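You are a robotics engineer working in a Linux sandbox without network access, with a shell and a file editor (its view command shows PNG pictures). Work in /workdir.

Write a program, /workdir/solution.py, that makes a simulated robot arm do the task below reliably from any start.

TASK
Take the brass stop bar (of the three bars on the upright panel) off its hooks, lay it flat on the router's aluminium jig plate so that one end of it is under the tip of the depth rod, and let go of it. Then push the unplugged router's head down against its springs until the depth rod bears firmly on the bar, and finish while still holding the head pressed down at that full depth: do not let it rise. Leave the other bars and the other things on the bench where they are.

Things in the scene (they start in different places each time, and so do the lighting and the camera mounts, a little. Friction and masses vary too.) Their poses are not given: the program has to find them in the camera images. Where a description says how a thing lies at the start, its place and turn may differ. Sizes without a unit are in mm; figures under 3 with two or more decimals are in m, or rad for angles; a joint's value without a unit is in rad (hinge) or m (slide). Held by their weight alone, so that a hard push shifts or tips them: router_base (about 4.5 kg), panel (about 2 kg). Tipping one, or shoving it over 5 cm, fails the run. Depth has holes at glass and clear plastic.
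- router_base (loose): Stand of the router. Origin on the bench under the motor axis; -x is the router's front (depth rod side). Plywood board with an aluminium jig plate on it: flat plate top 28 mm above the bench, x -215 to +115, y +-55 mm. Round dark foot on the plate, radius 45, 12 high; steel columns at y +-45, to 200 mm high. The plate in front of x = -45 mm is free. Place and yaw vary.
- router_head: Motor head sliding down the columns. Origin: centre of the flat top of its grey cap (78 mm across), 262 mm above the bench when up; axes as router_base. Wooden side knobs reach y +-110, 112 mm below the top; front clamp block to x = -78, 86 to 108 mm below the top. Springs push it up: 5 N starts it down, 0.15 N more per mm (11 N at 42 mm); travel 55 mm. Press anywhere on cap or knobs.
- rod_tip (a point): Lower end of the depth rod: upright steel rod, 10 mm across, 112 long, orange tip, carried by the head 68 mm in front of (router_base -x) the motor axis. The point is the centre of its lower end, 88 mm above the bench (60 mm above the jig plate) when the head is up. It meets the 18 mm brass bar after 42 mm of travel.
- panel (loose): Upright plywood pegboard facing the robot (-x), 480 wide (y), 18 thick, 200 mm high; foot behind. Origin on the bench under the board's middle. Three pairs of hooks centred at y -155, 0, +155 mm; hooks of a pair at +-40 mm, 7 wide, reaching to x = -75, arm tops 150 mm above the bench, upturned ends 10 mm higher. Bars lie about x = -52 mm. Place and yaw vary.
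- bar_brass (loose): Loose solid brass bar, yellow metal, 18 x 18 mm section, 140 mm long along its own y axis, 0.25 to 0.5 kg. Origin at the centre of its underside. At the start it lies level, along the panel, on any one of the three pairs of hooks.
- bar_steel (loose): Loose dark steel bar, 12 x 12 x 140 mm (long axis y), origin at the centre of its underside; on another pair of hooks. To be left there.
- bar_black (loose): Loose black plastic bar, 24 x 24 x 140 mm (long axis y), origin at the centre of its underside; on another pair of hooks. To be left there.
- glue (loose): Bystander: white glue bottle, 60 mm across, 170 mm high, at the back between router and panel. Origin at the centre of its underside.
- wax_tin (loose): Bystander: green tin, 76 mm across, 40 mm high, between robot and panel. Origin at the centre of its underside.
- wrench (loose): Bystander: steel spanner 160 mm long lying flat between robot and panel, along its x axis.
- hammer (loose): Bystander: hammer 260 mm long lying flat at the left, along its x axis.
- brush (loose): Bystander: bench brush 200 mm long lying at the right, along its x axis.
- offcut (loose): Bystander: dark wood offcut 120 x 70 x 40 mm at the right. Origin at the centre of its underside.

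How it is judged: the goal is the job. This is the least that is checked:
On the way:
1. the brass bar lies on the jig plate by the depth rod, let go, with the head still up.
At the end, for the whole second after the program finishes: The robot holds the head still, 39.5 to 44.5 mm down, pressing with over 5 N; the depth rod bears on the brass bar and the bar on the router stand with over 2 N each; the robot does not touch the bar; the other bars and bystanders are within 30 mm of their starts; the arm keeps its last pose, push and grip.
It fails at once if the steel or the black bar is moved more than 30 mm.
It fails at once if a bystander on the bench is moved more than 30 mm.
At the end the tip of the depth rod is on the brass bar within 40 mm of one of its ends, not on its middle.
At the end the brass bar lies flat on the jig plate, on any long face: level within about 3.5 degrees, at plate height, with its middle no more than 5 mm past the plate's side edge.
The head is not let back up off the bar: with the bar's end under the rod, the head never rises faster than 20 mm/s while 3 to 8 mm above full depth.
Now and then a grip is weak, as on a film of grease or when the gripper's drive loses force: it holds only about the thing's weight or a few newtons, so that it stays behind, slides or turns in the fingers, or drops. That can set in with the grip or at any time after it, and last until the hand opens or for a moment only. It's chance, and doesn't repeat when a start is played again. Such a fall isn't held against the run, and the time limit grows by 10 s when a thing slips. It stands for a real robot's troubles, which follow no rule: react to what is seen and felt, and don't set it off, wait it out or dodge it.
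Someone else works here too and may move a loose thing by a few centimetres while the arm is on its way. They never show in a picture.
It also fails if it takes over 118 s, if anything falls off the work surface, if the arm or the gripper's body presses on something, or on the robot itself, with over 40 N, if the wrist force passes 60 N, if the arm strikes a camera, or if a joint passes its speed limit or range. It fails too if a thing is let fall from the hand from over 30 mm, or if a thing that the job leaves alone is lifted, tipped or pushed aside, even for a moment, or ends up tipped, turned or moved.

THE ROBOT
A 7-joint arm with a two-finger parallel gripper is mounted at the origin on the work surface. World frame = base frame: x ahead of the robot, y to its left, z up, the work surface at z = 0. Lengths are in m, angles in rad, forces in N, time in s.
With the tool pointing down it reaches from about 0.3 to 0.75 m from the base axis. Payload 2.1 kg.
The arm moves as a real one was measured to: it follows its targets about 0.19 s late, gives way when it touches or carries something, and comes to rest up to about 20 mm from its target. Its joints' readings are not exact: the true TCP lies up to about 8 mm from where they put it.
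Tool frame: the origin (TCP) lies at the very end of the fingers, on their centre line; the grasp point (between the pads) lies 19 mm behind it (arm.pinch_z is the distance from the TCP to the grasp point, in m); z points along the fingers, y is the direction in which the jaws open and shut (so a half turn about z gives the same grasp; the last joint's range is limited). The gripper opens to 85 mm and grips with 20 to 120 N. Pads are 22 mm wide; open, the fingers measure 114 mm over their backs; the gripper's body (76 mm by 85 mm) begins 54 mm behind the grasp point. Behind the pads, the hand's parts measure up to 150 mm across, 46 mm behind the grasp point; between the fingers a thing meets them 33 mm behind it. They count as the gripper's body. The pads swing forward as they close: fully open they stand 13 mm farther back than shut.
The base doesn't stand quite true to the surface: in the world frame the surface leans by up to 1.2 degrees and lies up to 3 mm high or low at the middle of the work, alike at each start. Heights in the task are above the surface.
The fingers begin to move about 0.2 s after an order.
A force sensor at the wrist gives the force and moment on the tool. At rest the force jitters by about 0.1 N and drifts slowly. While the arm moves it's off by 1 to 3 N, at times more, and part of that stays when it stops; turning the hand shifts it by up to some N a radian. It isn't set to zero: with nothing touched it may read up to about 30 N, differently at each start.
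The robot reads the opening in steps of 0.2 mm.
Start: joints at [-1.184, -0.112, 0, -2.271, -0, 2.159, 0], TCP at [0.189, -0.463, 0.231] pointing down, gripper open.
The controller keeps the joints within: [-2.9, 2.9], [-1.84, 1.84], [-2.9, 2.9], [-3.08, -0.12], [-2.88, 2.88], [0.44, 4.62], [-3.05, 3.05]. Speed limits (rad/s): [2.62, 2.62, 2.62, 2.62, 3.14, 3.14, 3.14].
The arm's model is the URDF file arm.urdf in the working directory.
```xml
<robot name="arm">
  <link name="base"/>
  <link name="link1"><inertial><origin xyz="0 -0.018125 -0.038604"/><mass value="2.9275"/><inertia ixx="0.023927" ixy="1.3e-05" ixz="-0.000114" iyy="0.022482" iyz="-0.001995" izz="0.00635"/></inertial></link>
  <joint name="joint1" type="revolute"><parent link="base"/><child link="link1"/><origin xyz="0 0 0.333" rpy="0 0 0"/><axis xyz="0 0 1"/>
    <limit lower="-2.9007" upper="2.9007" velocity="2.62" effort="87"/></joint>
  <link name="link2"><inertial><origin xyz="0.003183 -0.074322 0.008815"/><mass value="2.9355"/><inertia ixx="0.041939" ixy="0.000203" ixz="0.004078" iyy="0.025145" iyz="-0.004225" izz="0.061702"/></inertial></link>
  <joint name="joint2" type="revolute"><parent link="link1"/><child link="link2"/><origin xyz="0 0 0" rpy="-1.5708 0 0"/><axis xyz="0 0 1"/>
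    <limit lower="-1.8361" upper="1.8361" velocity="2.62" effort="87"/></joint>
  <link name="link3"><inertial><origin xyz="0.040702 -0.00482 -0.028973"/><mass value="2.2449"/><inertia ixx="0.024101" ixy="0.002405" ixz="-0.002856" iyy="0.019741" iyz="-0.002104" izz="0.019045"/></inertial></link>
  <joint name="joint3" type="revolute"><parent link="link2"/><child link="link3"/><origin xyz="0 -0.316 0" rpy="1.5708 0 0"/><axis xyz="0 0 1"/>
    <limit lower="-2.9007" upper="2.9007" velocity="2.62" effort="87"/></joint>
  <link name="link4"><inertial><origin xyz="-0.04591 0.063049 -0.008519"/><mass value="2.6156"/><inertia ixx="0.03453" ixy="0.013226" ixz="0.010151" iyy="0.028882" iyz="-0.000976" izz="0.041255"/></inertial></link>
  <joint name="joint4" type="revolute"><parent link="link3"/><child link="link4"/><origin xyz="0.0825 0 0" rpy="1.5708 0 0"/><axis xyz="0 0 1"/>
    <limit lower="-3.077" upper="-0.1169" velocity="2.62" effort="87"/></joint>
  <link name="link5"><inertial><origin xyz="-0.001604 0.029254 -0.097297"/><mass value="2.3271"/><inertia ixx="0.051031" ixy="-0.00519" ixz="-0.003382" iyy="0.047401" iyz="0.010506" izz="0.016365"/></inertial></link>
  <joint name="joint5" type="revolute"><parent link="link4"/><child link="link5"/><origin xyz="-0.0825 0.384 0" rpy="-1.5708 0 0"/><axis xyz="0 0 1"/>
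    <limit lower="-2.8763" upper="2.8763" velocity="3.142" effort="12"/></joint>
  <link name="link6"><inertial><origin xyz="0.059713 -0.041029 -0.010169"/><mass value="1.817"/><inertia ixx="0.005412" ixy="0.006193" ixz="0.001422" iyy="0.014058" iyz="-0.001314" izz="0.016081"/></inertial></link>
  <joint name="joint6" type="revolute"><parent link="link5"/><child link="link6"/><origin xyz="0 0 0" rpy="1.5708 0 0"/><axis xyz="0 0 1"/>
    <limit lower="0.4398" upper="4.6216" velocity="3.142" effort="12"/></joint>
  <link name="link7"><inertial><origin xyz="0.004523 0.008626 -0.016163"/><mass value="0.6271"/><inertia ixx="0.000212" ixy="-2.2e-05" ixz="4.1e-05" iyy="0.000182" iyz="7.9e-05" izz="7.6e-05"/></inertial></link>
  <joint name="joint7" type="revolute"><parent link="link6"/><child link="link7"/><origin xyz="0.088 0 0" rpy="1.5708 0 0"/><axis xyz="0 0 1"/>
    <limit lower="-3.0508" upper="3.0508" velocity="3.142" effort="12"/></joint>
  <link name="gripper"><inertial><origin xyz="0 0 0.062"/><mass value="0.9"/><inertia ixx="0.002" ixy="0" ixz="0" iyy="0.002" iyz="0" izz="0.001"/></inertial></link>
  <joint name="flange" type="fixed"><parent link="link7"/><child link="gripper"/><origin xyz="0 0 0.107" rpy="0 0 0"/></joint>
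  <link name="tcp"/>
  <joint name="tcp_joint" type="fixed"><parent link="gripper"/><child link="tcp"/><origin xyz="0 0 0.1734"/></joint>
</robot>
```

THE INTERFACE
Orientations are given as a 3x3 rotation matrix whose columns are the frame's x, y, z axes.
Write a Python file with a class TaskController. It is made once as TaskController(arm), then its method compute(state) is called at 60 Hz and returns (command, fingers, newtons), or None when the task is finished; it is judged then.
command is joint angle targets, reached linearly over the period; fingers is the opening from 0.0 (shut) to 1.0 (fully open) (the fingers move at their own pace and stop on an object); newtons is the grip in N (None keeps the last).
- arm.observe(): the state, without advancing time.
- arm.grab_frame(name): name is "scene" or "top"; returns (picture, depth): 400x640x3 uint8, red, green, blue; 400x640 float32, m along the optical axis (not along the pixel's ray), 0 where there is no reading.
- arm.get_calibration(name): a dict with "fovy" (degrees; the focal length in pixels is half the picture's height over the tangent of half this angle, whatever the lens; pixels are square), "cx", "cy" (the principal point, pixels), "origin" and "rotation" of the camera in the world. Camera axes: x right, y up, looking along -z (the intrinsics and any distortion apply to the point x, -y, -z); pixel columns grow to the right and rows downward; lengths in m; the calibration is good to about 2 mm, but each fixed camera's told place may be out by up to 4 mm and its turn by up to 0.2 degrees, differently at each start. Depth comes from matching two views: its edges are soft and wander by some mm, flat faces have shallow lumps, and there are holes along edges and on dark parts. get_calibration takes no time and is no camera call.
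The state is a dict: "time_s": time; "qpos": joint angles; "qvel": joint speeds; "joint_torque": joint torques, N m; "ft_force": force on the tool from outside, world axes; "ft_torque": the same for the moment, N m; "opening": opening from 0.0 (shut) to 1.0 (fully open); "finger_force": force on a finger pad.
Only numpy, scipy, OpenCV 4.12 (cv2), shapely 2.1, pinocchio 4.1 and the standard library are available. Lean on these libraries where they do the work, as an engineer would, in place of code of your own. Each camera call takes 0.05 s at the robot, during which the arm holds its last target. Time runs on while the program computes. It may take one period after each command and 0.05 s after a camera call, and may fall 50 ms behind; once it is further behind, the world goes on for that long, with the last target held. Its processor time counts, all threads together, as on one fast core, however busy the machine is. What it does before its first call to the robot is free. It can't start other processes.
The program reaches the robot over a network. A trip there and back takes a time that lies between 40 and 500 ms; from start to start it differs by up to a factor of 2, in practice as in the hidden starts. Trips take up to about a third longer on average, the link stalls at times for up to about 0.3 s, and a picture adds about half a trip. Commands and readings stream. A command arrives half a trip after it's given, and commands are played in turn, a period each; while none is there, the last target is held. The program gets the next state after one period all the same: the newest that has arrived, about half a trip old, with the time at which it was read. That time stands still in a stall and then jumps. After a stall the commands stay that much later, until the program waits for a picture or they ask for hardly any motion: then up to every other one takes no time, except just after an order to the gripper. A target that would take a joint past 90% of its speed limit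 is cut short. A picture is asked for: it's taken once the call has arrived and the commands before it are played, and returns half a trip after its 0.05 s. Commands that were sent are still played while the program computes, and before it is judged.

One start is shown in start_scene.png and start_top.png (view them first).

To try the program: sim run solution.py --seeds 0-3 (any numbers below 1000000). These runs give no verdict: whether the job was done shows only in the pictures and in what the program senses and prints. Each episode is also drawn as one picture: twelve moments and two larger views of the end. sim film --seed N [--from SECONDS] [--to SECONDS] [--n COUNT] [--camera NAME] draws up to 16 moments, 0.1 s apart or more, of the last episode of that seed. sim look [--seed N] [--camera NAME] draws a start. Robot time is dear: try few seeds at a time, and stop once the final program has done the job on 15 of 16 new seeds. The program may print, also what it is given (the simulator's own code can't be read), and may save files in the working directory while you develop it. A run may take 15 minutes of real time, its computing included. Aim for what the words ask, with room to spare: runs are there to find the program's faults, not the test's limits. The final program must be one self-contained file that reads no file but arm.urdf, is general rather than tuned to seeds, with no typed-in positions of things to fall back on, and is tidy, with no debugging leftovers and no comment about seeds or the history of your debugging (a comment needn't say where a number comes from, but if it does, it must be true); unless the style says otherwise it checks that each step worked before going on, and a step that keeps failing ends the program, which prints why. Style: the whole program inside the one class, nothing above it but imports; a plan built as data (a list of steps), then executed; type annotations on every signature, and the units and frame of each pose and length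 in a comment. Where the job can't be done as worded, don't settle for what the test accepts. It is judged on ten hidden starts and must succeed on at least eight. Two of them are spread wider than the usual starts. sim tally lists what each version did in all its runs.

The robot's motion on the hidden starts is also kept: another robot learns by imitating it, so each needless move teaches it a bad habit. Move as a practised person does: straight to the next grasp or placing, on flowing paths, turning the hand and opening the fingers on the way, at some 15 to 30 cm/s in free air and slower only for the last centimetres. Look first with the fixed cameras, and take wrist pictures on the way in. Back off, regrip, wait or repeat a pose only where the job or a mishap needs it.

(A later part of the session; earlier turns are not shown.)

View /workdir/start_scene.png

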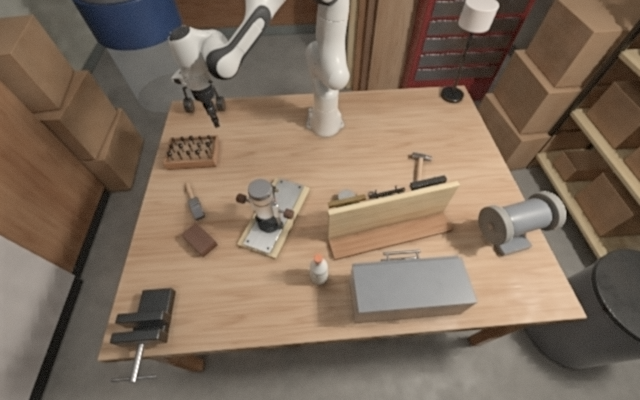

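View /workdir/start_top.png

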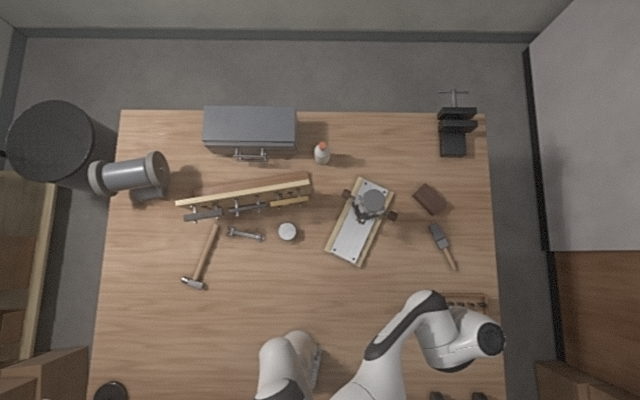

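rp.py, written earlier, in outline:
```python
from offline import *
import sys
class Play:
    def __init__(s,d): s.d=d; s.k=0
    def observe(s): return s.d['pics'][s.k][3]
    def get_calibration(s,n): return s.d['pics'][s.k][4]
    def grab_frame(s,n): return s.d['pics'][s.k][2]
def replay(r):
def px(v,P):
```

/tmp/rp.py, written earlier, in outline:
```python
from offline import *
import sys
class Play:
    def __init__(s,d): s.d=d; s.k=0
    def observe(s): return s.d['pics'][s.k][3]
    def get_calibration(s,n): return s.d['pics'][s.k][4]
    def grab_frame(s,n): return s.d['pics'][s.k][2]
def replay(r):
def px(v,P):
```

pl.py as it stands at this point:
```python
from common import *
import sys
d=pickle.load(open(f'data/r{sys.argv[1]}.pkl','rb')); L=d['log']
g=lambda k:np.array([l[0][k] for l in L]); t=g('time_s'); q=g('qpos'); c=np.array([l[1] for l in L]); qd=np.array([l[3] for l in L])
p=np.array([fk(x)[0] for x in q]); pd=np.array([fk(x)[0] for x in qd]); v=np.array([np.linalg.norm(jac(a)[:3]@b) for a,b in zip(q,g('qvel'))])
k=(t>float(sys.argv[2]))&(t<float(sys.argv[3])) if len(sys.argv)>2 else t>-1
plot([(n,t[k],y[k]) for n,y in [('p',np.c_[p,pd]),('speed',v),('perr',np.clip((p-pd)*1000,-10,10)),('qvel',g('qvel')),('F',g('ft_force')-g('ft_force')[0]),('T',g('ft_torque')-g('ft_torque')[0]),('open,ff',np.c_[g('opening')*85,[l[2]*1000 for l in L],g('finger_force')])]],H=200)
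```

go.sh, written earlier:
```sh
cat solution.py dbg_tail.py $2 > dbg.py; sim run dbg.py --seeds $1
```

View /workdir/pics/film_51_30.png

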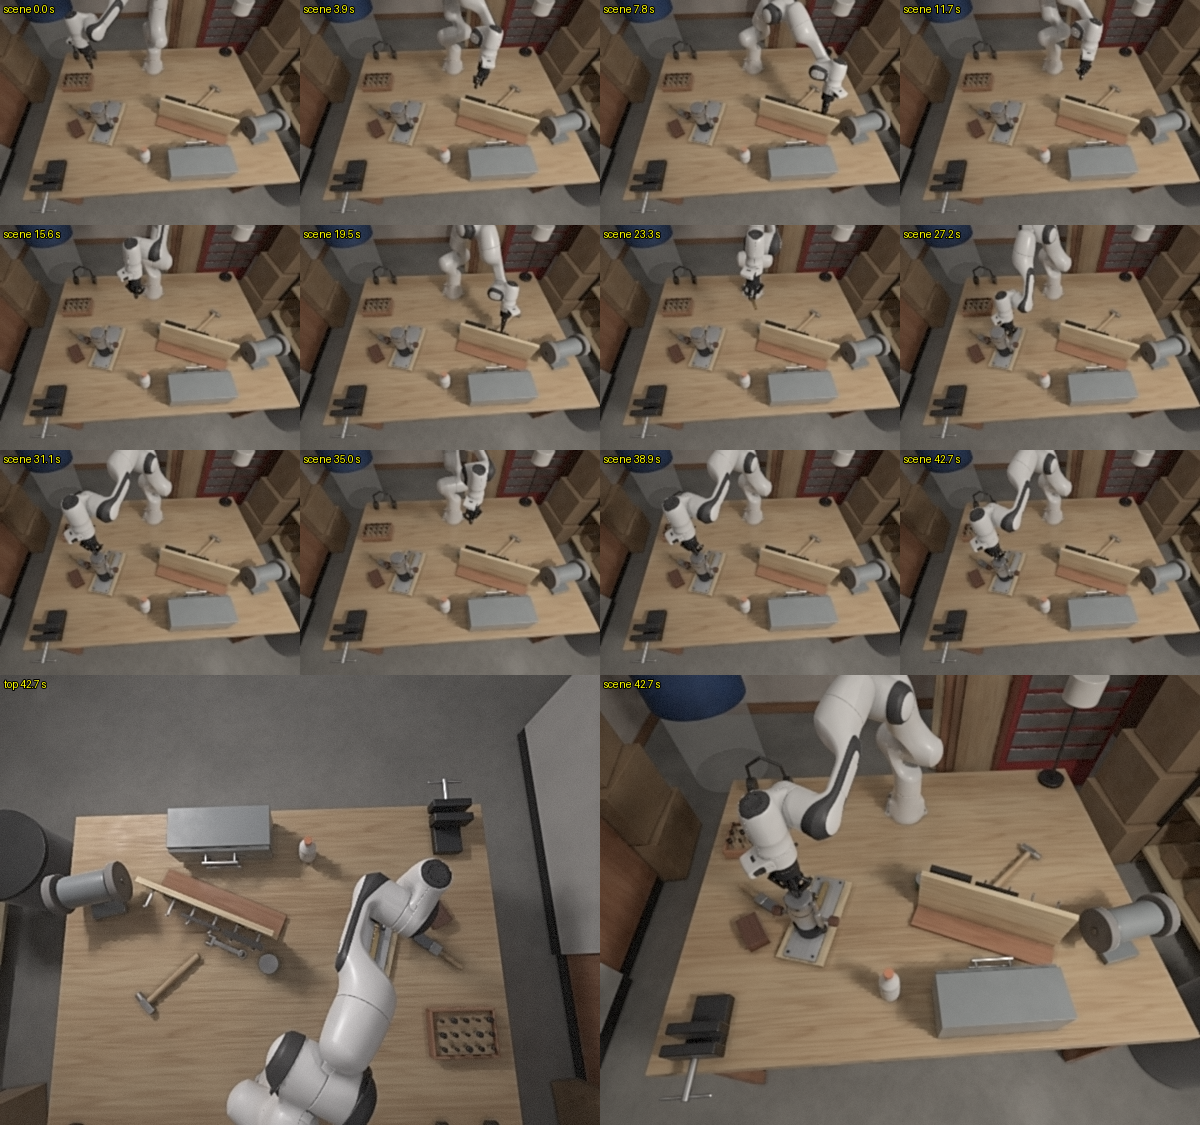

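```bash
cd /workdir && cat > z.py <<'E'
from rp import *
ims=[]
for r in sys.argv[1:]:
    L=[]
    for k,n,c,v,d in replay(r):
        st=d['log'][max(min(d['pics'][k][1]-1,len(d['log'])-1),0)][5]
        B=c._bar_on_plate(0,0)
        P=c._placed(B,np.array([[x,y,.009] for x in (-.07,.07) for y in(-.009,.009)]))
        if k>len(d['pics'])-5:
            L.append(zoom(v,P,B.translation,40,30,5))
            if n=='top':
                l=c._local(c.router,v.points[v.standing&(v.yellow>.9)])*1000; l=l[(abs(l[:,1])<7)&(l[:,2]<70)&(l[:,2]>35)]
                print(r,[ (x,np.median(l[abs(l[:,0]-x)<5,2]).round(1).item()) for x in range(-200,-40,10) if (abs(l[:,0]-x)<5).any()])
    ims.append(np.hstack(L))
cv2.imwrite('v.png',np.vstack(ims))
E
python z.py 38 39 41; python pl.py 38 25 28 2>&1 | tail -1; cp v.png v2.png; python z.py 38 39 41 >/dev/null
```

View /workdir/v.png

View /workdir/v2.png

```text
38 [(-180, 40.6), (-170, 41.2), (-160, 42.0), (-150, 41.7), (-140, 42.6), (-130, 43.9), (-120, 43.9), (-110, 43.2), (-100, 43.3), (-90, 43.9), (-80, 43.4), (-70, 43.9), (-60, 47.8), (-50, 48.0)]
39 [(-190, 46.0), (-180, 49.6), (-170, 44.4), (-160, 44.7), (-150, 43.6), (-140, 42.1), (-130, 45.5), (-120, 43.8), (-110, 44.9), (-100, 45.7), (-90, 44.0), (-80, 45.1), (-70, 47.1), (-60, 46.5)]
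41 [(-180, 43.9), (-170, 43.1), (-160, 43.0), (-150, 42.0), (-140, 41.7), (-130, 40.4), (-120, 46.4), (-110, 45.6), (-100, 48.1), (-90, 47.3), (-80, 44.5), (-70, 43.7), (-60, 47.4), (-50, 46.5)]
```

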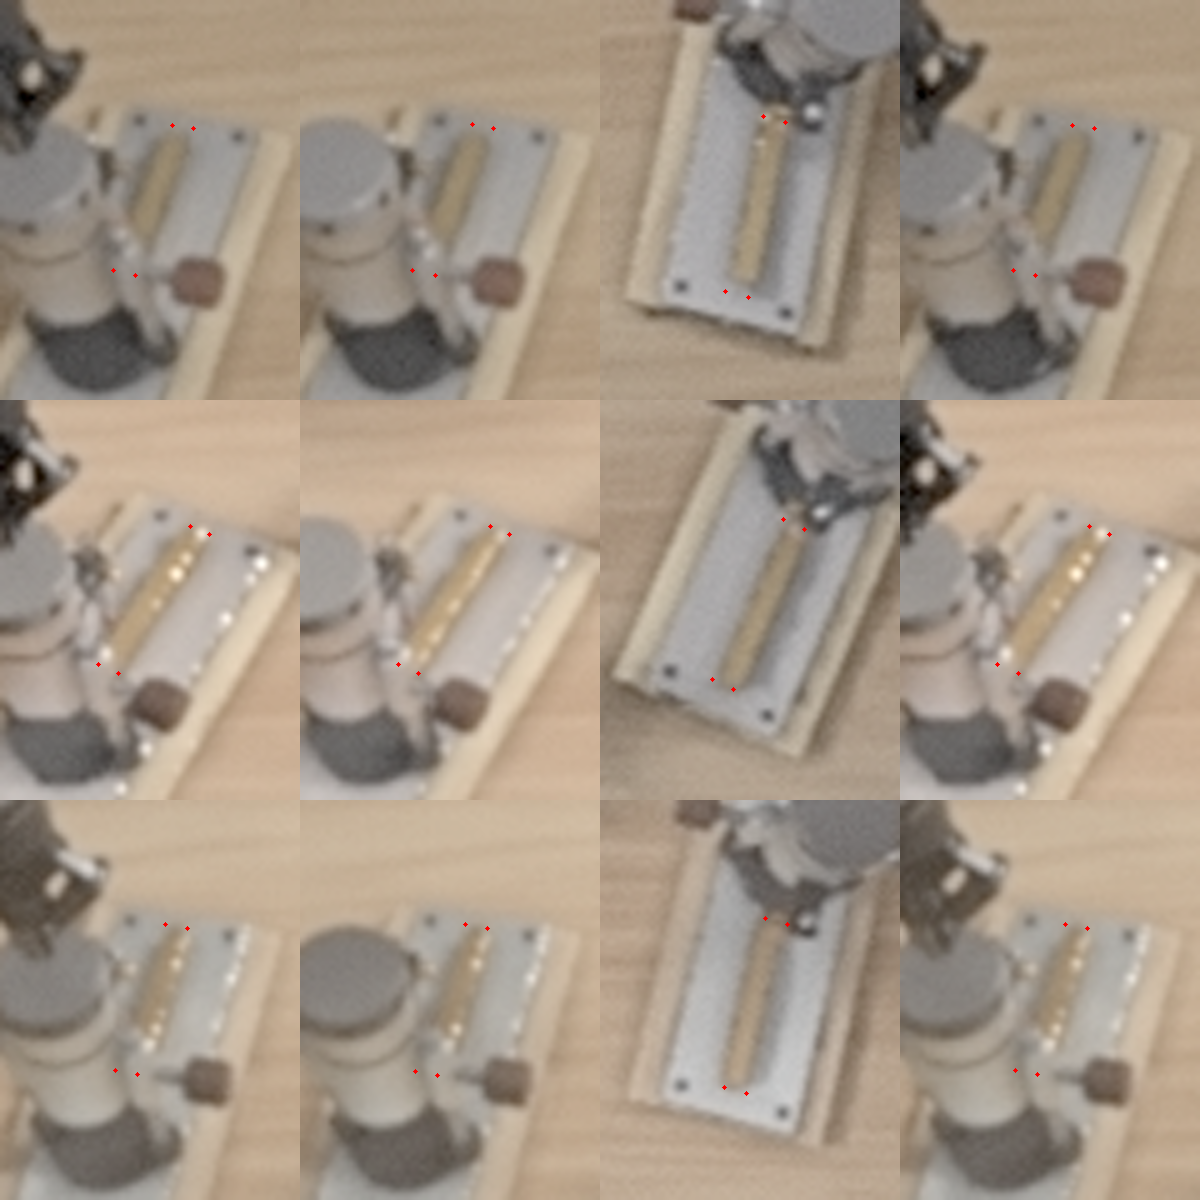

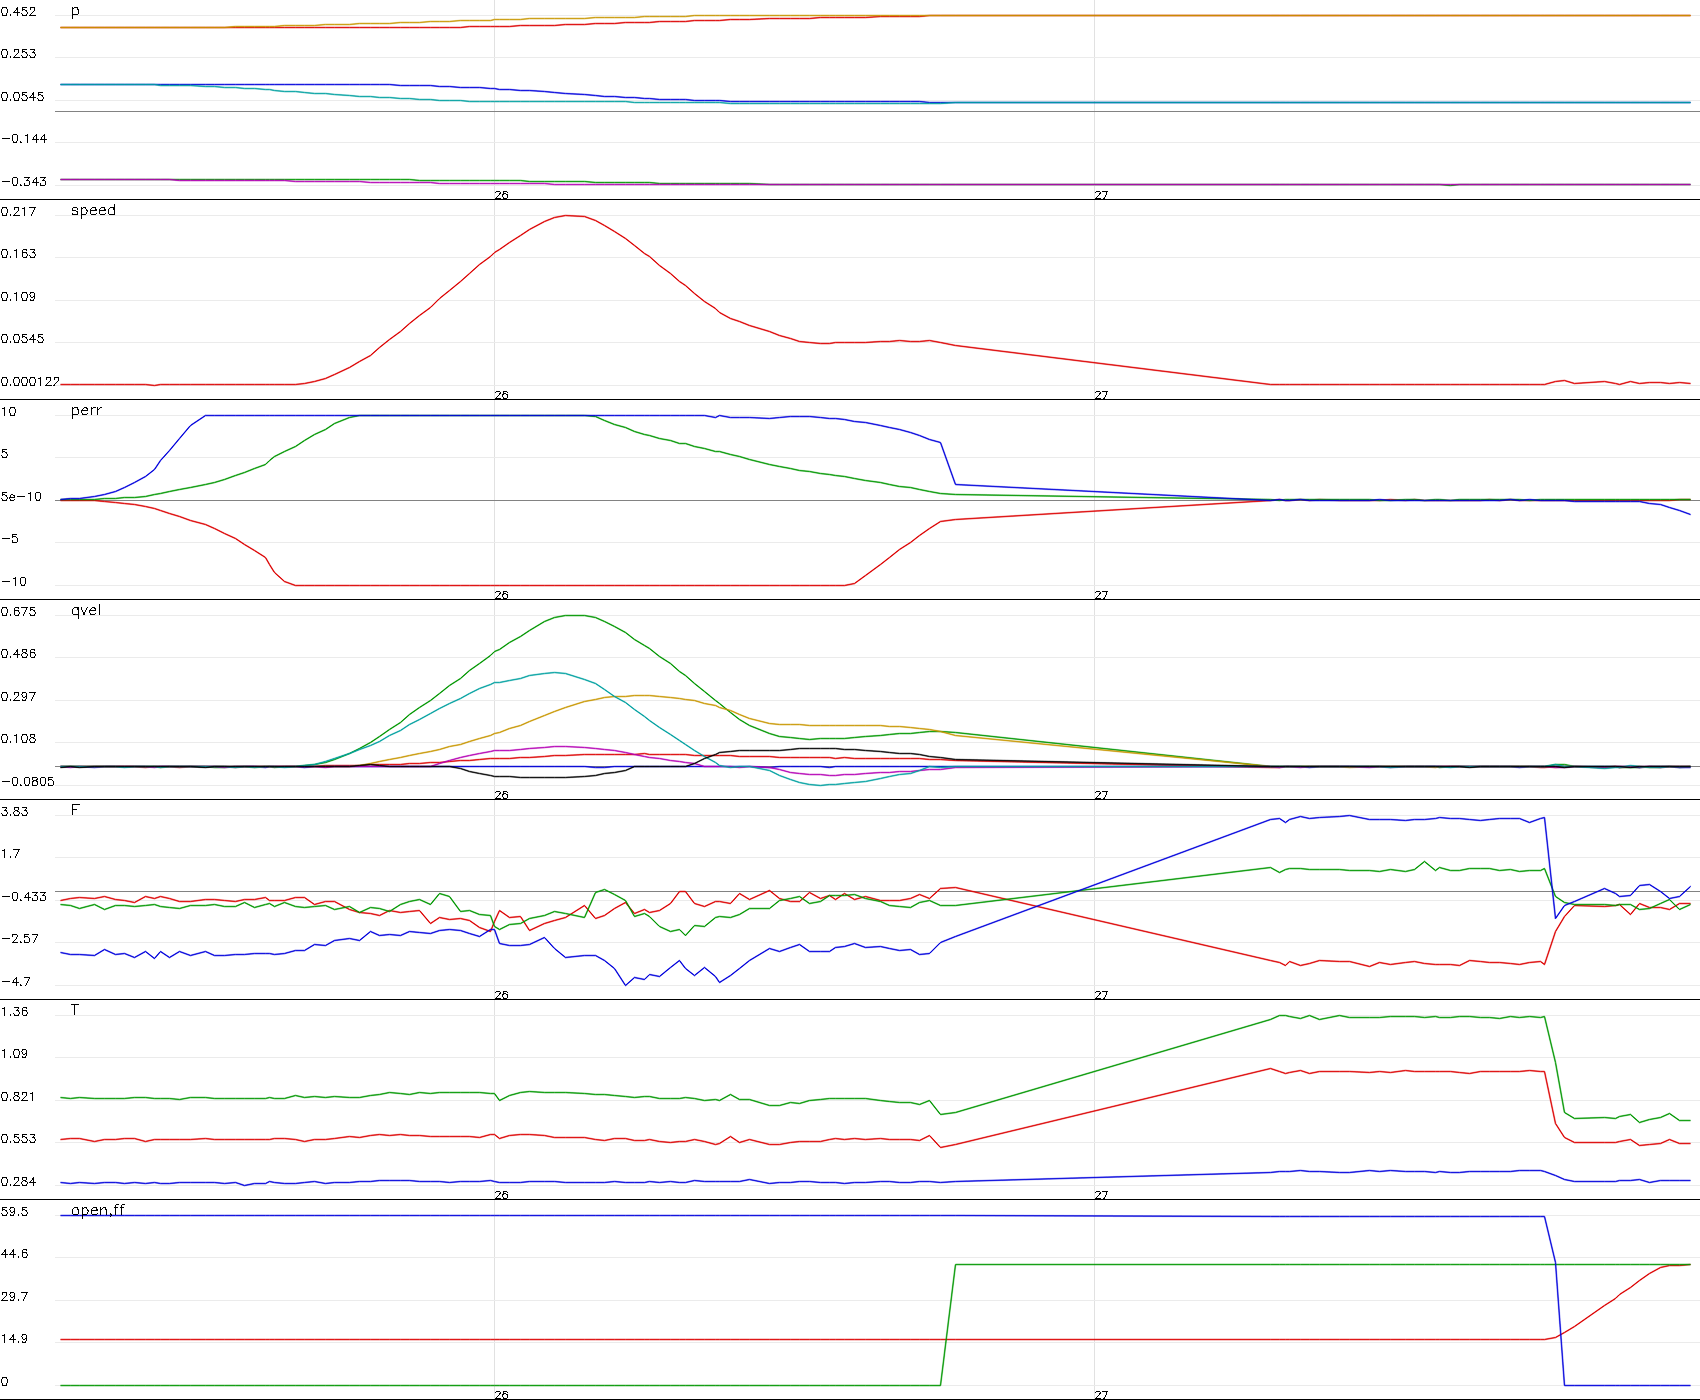

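```bash
cd /workdir && cat > inj2.py <<'E'

Dbg=TaskController
class TaskController(Dbg):
    CASES=[.45,-.5,.2]
    def __init__(s,arm):
        super().__init__(arm); s.done=False; s.checked=False; k=0
        while True:
            try: os.mkdir(f'data/inj{k}'); break
            except FileExistsError: k+=1
        s.case=s.CASES[k%len(s.CASES)]; print('INJECT',s.case)
    def _stance(s):
        a,b=super()._stance(); return (a,b) if s.done else (a+s.case,b)
    def _grasp(s):
        r=yield from super()._grasp()
        if not s.done and r is None:
            s.done=True; s.hold=s._pose([0,0,0],0,s.case)*s.hold
        return r
    def _go_to_cap(s):
        r=yield from super()._go_to_cap()
        if not s.checked and r is None: s.checked=True; return 'TEST: look from the top'
        return r
    def _survey(s):
        r=yield from super()._survey()
        if s.checked and r is None: print('   TOP says',fp(s.router.actInv(s.bar)))
        return r
E
rm -rf data/inj*; sh go.sh 35-37 inj2.py 2>&1 | grep -v "rest err\|let go\|go to cap: $" | cut -c 1-190
```

```text
seed 35: ran (28.14 s, 0.39 s of it while the program computed)
  peaks (forces smoothed over 0.04 s; joint_speed as a share of its limit): {'wrist_N': 21.01, 'joint_speed': 0.43}; upsets: ['router_base was moved 22 mm at 8.6 s']
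  printed:
    INJECT 0.2
    0.9 survey: R[562.4 -357.3 0.0 | [ 0.   0.  -4.6]] P[554.3 80.9 0.0 | [ 0.  -0.  14.3]] B[546.5 -79.7 159.0 | [  0.   -0.  104.5]]
        seen [-49.4 -150.2 159.0 | [  0.    0.  -89.8]]
    4.4 reach: bar on panel [-46.3 -151.1 159.0 | [  0.    0.  -89.7]]
    6.3 grasp: err [ 0.6 -0.6  1.2] w 18.5 ff 68 hold [2.0 0.0 -4.8 | [-180.   -7.    0.]] dF [ 0.3  0.3 -2.8]
        router moved [5.2 -21.7 0.0 | [ 0.   0.  -0.1]]
        in hand pitch 0.12 fwd -9.0 left 4.5
    10.1 carry: w 18.5 hold [11.0 -4.5 -4.8 | [-180.   -7.    0.]] dF [ 0.   0.  -3.7]
    12.3 lay: dF [-4.4  1.9  4.7] bar [-121.6 -0.6 41.5 | [-0.1  0.  -0.1]]
        seen None
    16.0 s, go to cap: TEST: look from the top
    18.6 stand aside: 
       TOP says [-111.7 0.9 37.0 | [  0.   -0.  179.2]]
    20.4 survey: R[565.4 -379.2 0.0 | [ 0.   0.  -4.7]] P[554.2 80.8 0.0 | [ 0.  -0.  14.1]] B[454.2 -369.2 37.0 | [  0.   -0.  174.6]]
    26.5 press: tool [-1.0 -0.7 40.9 | [0.2 0.1 0.1]] dF [-0.7  0.1 20.9]
    Done: the head is held down with the rod on the bar.
    saved 42
seed 36: ran (40.88 s, 0.62 s of it while the program computed)
  peaks (forces smoothed over 0.04 s; joint_speed as a share of its limit): {'wrist_N': 20.94, 'joint_speed': 0.44}
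  printed:
    INJECT 0.45
    0.7 survey: R[512.1 -395.4 0.0 | [  0.    0.  -22.2]] P[497.2 111.4 0.0 | [ 0.   0.  -9.1]] B[451.0 123.9 159.0 | [  0.    0.  -98.9]]
        seen [-44.4 1.9 159.0 | [ 0.  -0.  90.7]]
    4.7 reach: bar on panel [-48.0 3.4 159.0 | [ 0.  -0.  90.2]]
    6.7 grasp: err [2.4 1.3 3. ] w 18.0 ff 68 hold [3.9 0.0 -3.6 | [-180.    -7.6    0. ]] dF [ 0.1 -0.3  0.1]
        router moved [1.6 0.1 0.0 | [ 0.   0.  -0.1]]
        in hand pitch 0.60 fwd -14.6 left 6.5
    10.5 carry: w 18.0 hold [3.9 0.0 -3.6 | [-180.    -7.6    0. ]] dF [ 0.   0.  -3.7]
    10.5 s, carry: the bar has turned or slid in the fingers
    16.2 put down: 
    17.7 survey: R[512.2 -395.0 0.0 | [  0.    0.  -22.4]] P[498.0 114.0 0.0 | [ 0.  0. -9.]] B[369.4 -336.7 37.0 | [  0.   -0.  158.2]]
        seen None
    20.5 reach: bar on panel [-57.7 -464.5 37.0 | [  0.   0. -13.]]
    22.2 grasp: err [ 1.9 -2.4  1.8] w 16.1 ff 73 hold [3.8 0.0 -6.5 | [-180.    -8.1    0. ]] dF [-0.5 -0.2  1. ]
        in hand pitch 0.00 fwd 0.0 left 2.0
    24.0 carry: w 16.1 hold [3.8 -2.0 -6.5 | [-180.    -8.1    0. ]] dF [ 0.   0.  -3.7]
    26.1 lay: dF [-0.4  0.5  1.8] bar [-120.0 -0.4 37.4 | [-0.1  0.   0.1]]
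        router moved [-1.6 0.2 0.0 | [ 0. -0.  0.]]
        seen [-112.5 0.2 37.0 | [ 0. -0.  1.]]
    29.4 s, go to cap: TEST: look from the top
    31.9 stand aside: 
       TOP says [-115.4 -1.2 37.0 | [   0.     0.  -179.4]]
    33.5 survey: R[511.3 -394.7 0.0 | [  0.    0.  -22.4]] P[497.4 112.0 0.0 | [ 0.   0.  -8.9]] B[404.1 -351.9 37.0 | [  0.   -0.  158.2]]
    39.3 press: tool [-0.7 -0.3 40.9 | [0.2 0.1 0.1]] dF [-0.3  0.1 20.8]
    Done: the head is held down with the rod on the bar.
    saved 43
seed 37: ran (42.45 s, 0.6 s of it while the program computed)
  peaks (forces smoothed over 0.04 s; joint_speed as a share of its limit): {'wrist_N': 21.44, 'joint_speed': 0.45}
  printed:
    INJECT -0.5
    0.9 survey: R[527.5 -283.4 0.0 | [  0.    0.  -12.4]] P[504.5 119.2 0.0 | [ 0.   0.  -6.6]] B[473.1 276.5 159.0 | [  0.    0.  -96.5]]
        seen [-49.2 158.5 159.0 | [ 0.  -0.  90.2]]
    5.1 reach: bar on panel [-48.7 156.6 159.0 | [  0.    0.  -90.1]]
    6.9 grasp: err [0.4 0.3 0.4] w 18.8 ff 68 hold [0.0 0.0 -5.7 | [-180.    -9.6    0. ]] dF [ 0.9 -0.   0. ]
        in hand pitch -0.56 fwd -19.0 left -5.0
    11.1 carry: w 16.5 hold [0.0 0.0 -5.7 | [-180.    -9.6    0. ]] dF [ 0.   0.  -3.7]
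    11.1 s, carry: the bar has turned or slid in the fingers
    16.9 put down: 
    18.6 survey: R[527.7 -283.4 0.0 | [  0.    0.  -12.5]] P[505.1 119.4 0.0 | [ 0.   0.  -6.6]] B[373.7 -246.6 37.0 | [  0.  -0. 169.]]
        seen None
    21.5 reach: bar on panel [-87.6 -377.1 37.0 | [ 0.   0.  -4.3]]
    23.3 grasp: err [ 2.7 -2.4  1.9] w 16.1 ff 72 hold [4.3 0.0 -6.4 | [-180.    -8.1    0. ]] dF [-0.9 -0.1  2.1]
        router moved [-1.8 -0.1 0.0 | [ 0.  -0.   0.1]]
        in hand pitch 0.00 fwd 0.0 left 3.0
    25.2 carry: w 16.1 hold [4.3 -3.0 -6.4 | [-180.    -8.1    0. ]] dF [ 0.   0.  -3.7]
        router moved [-3.5 0.1 0.0 | [ 0. -0.  0.]]
    27.3 lay: dF [-0.5  0.4  0.8] bar [-116.1 0.0 36.6 | [-0.2  0.1 -0.1]]
        router moved [3.7 -0.1 0.0 | [ 0.  0. -0.]]
        seen None
    30.9 s, go to cap: TEST: look from the top
    33.4 stand aside: 
       TOP says [-116.2 -0.4 37.0 | [   0.     0.  -179.8]]
    35.1 survey: R[526.8 -283.3 0.0 | [  0.    0.  -12.5]] P[504.3 117.5 0.0 | [ 0.   0.  -6.6]] B[413.3 -258.6 37.0 | [  0.   -0.  167.7]]
    40.8 press: tool [-0.6 -0.3 40.1 | [0.1 0.1 0.1]] dF [-0.5  0.4 21.5]
    Done: the head is held down with the rod on the bar.
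    saved 44
seed 35 drawn, picture: /workdir/pics/film_54_35.png
seed 36 drawn, picture: /workdir/pics/film_54_36.png
seed 37 drawn, picture: /workdir/pics/film_54_37.png
3 run
```

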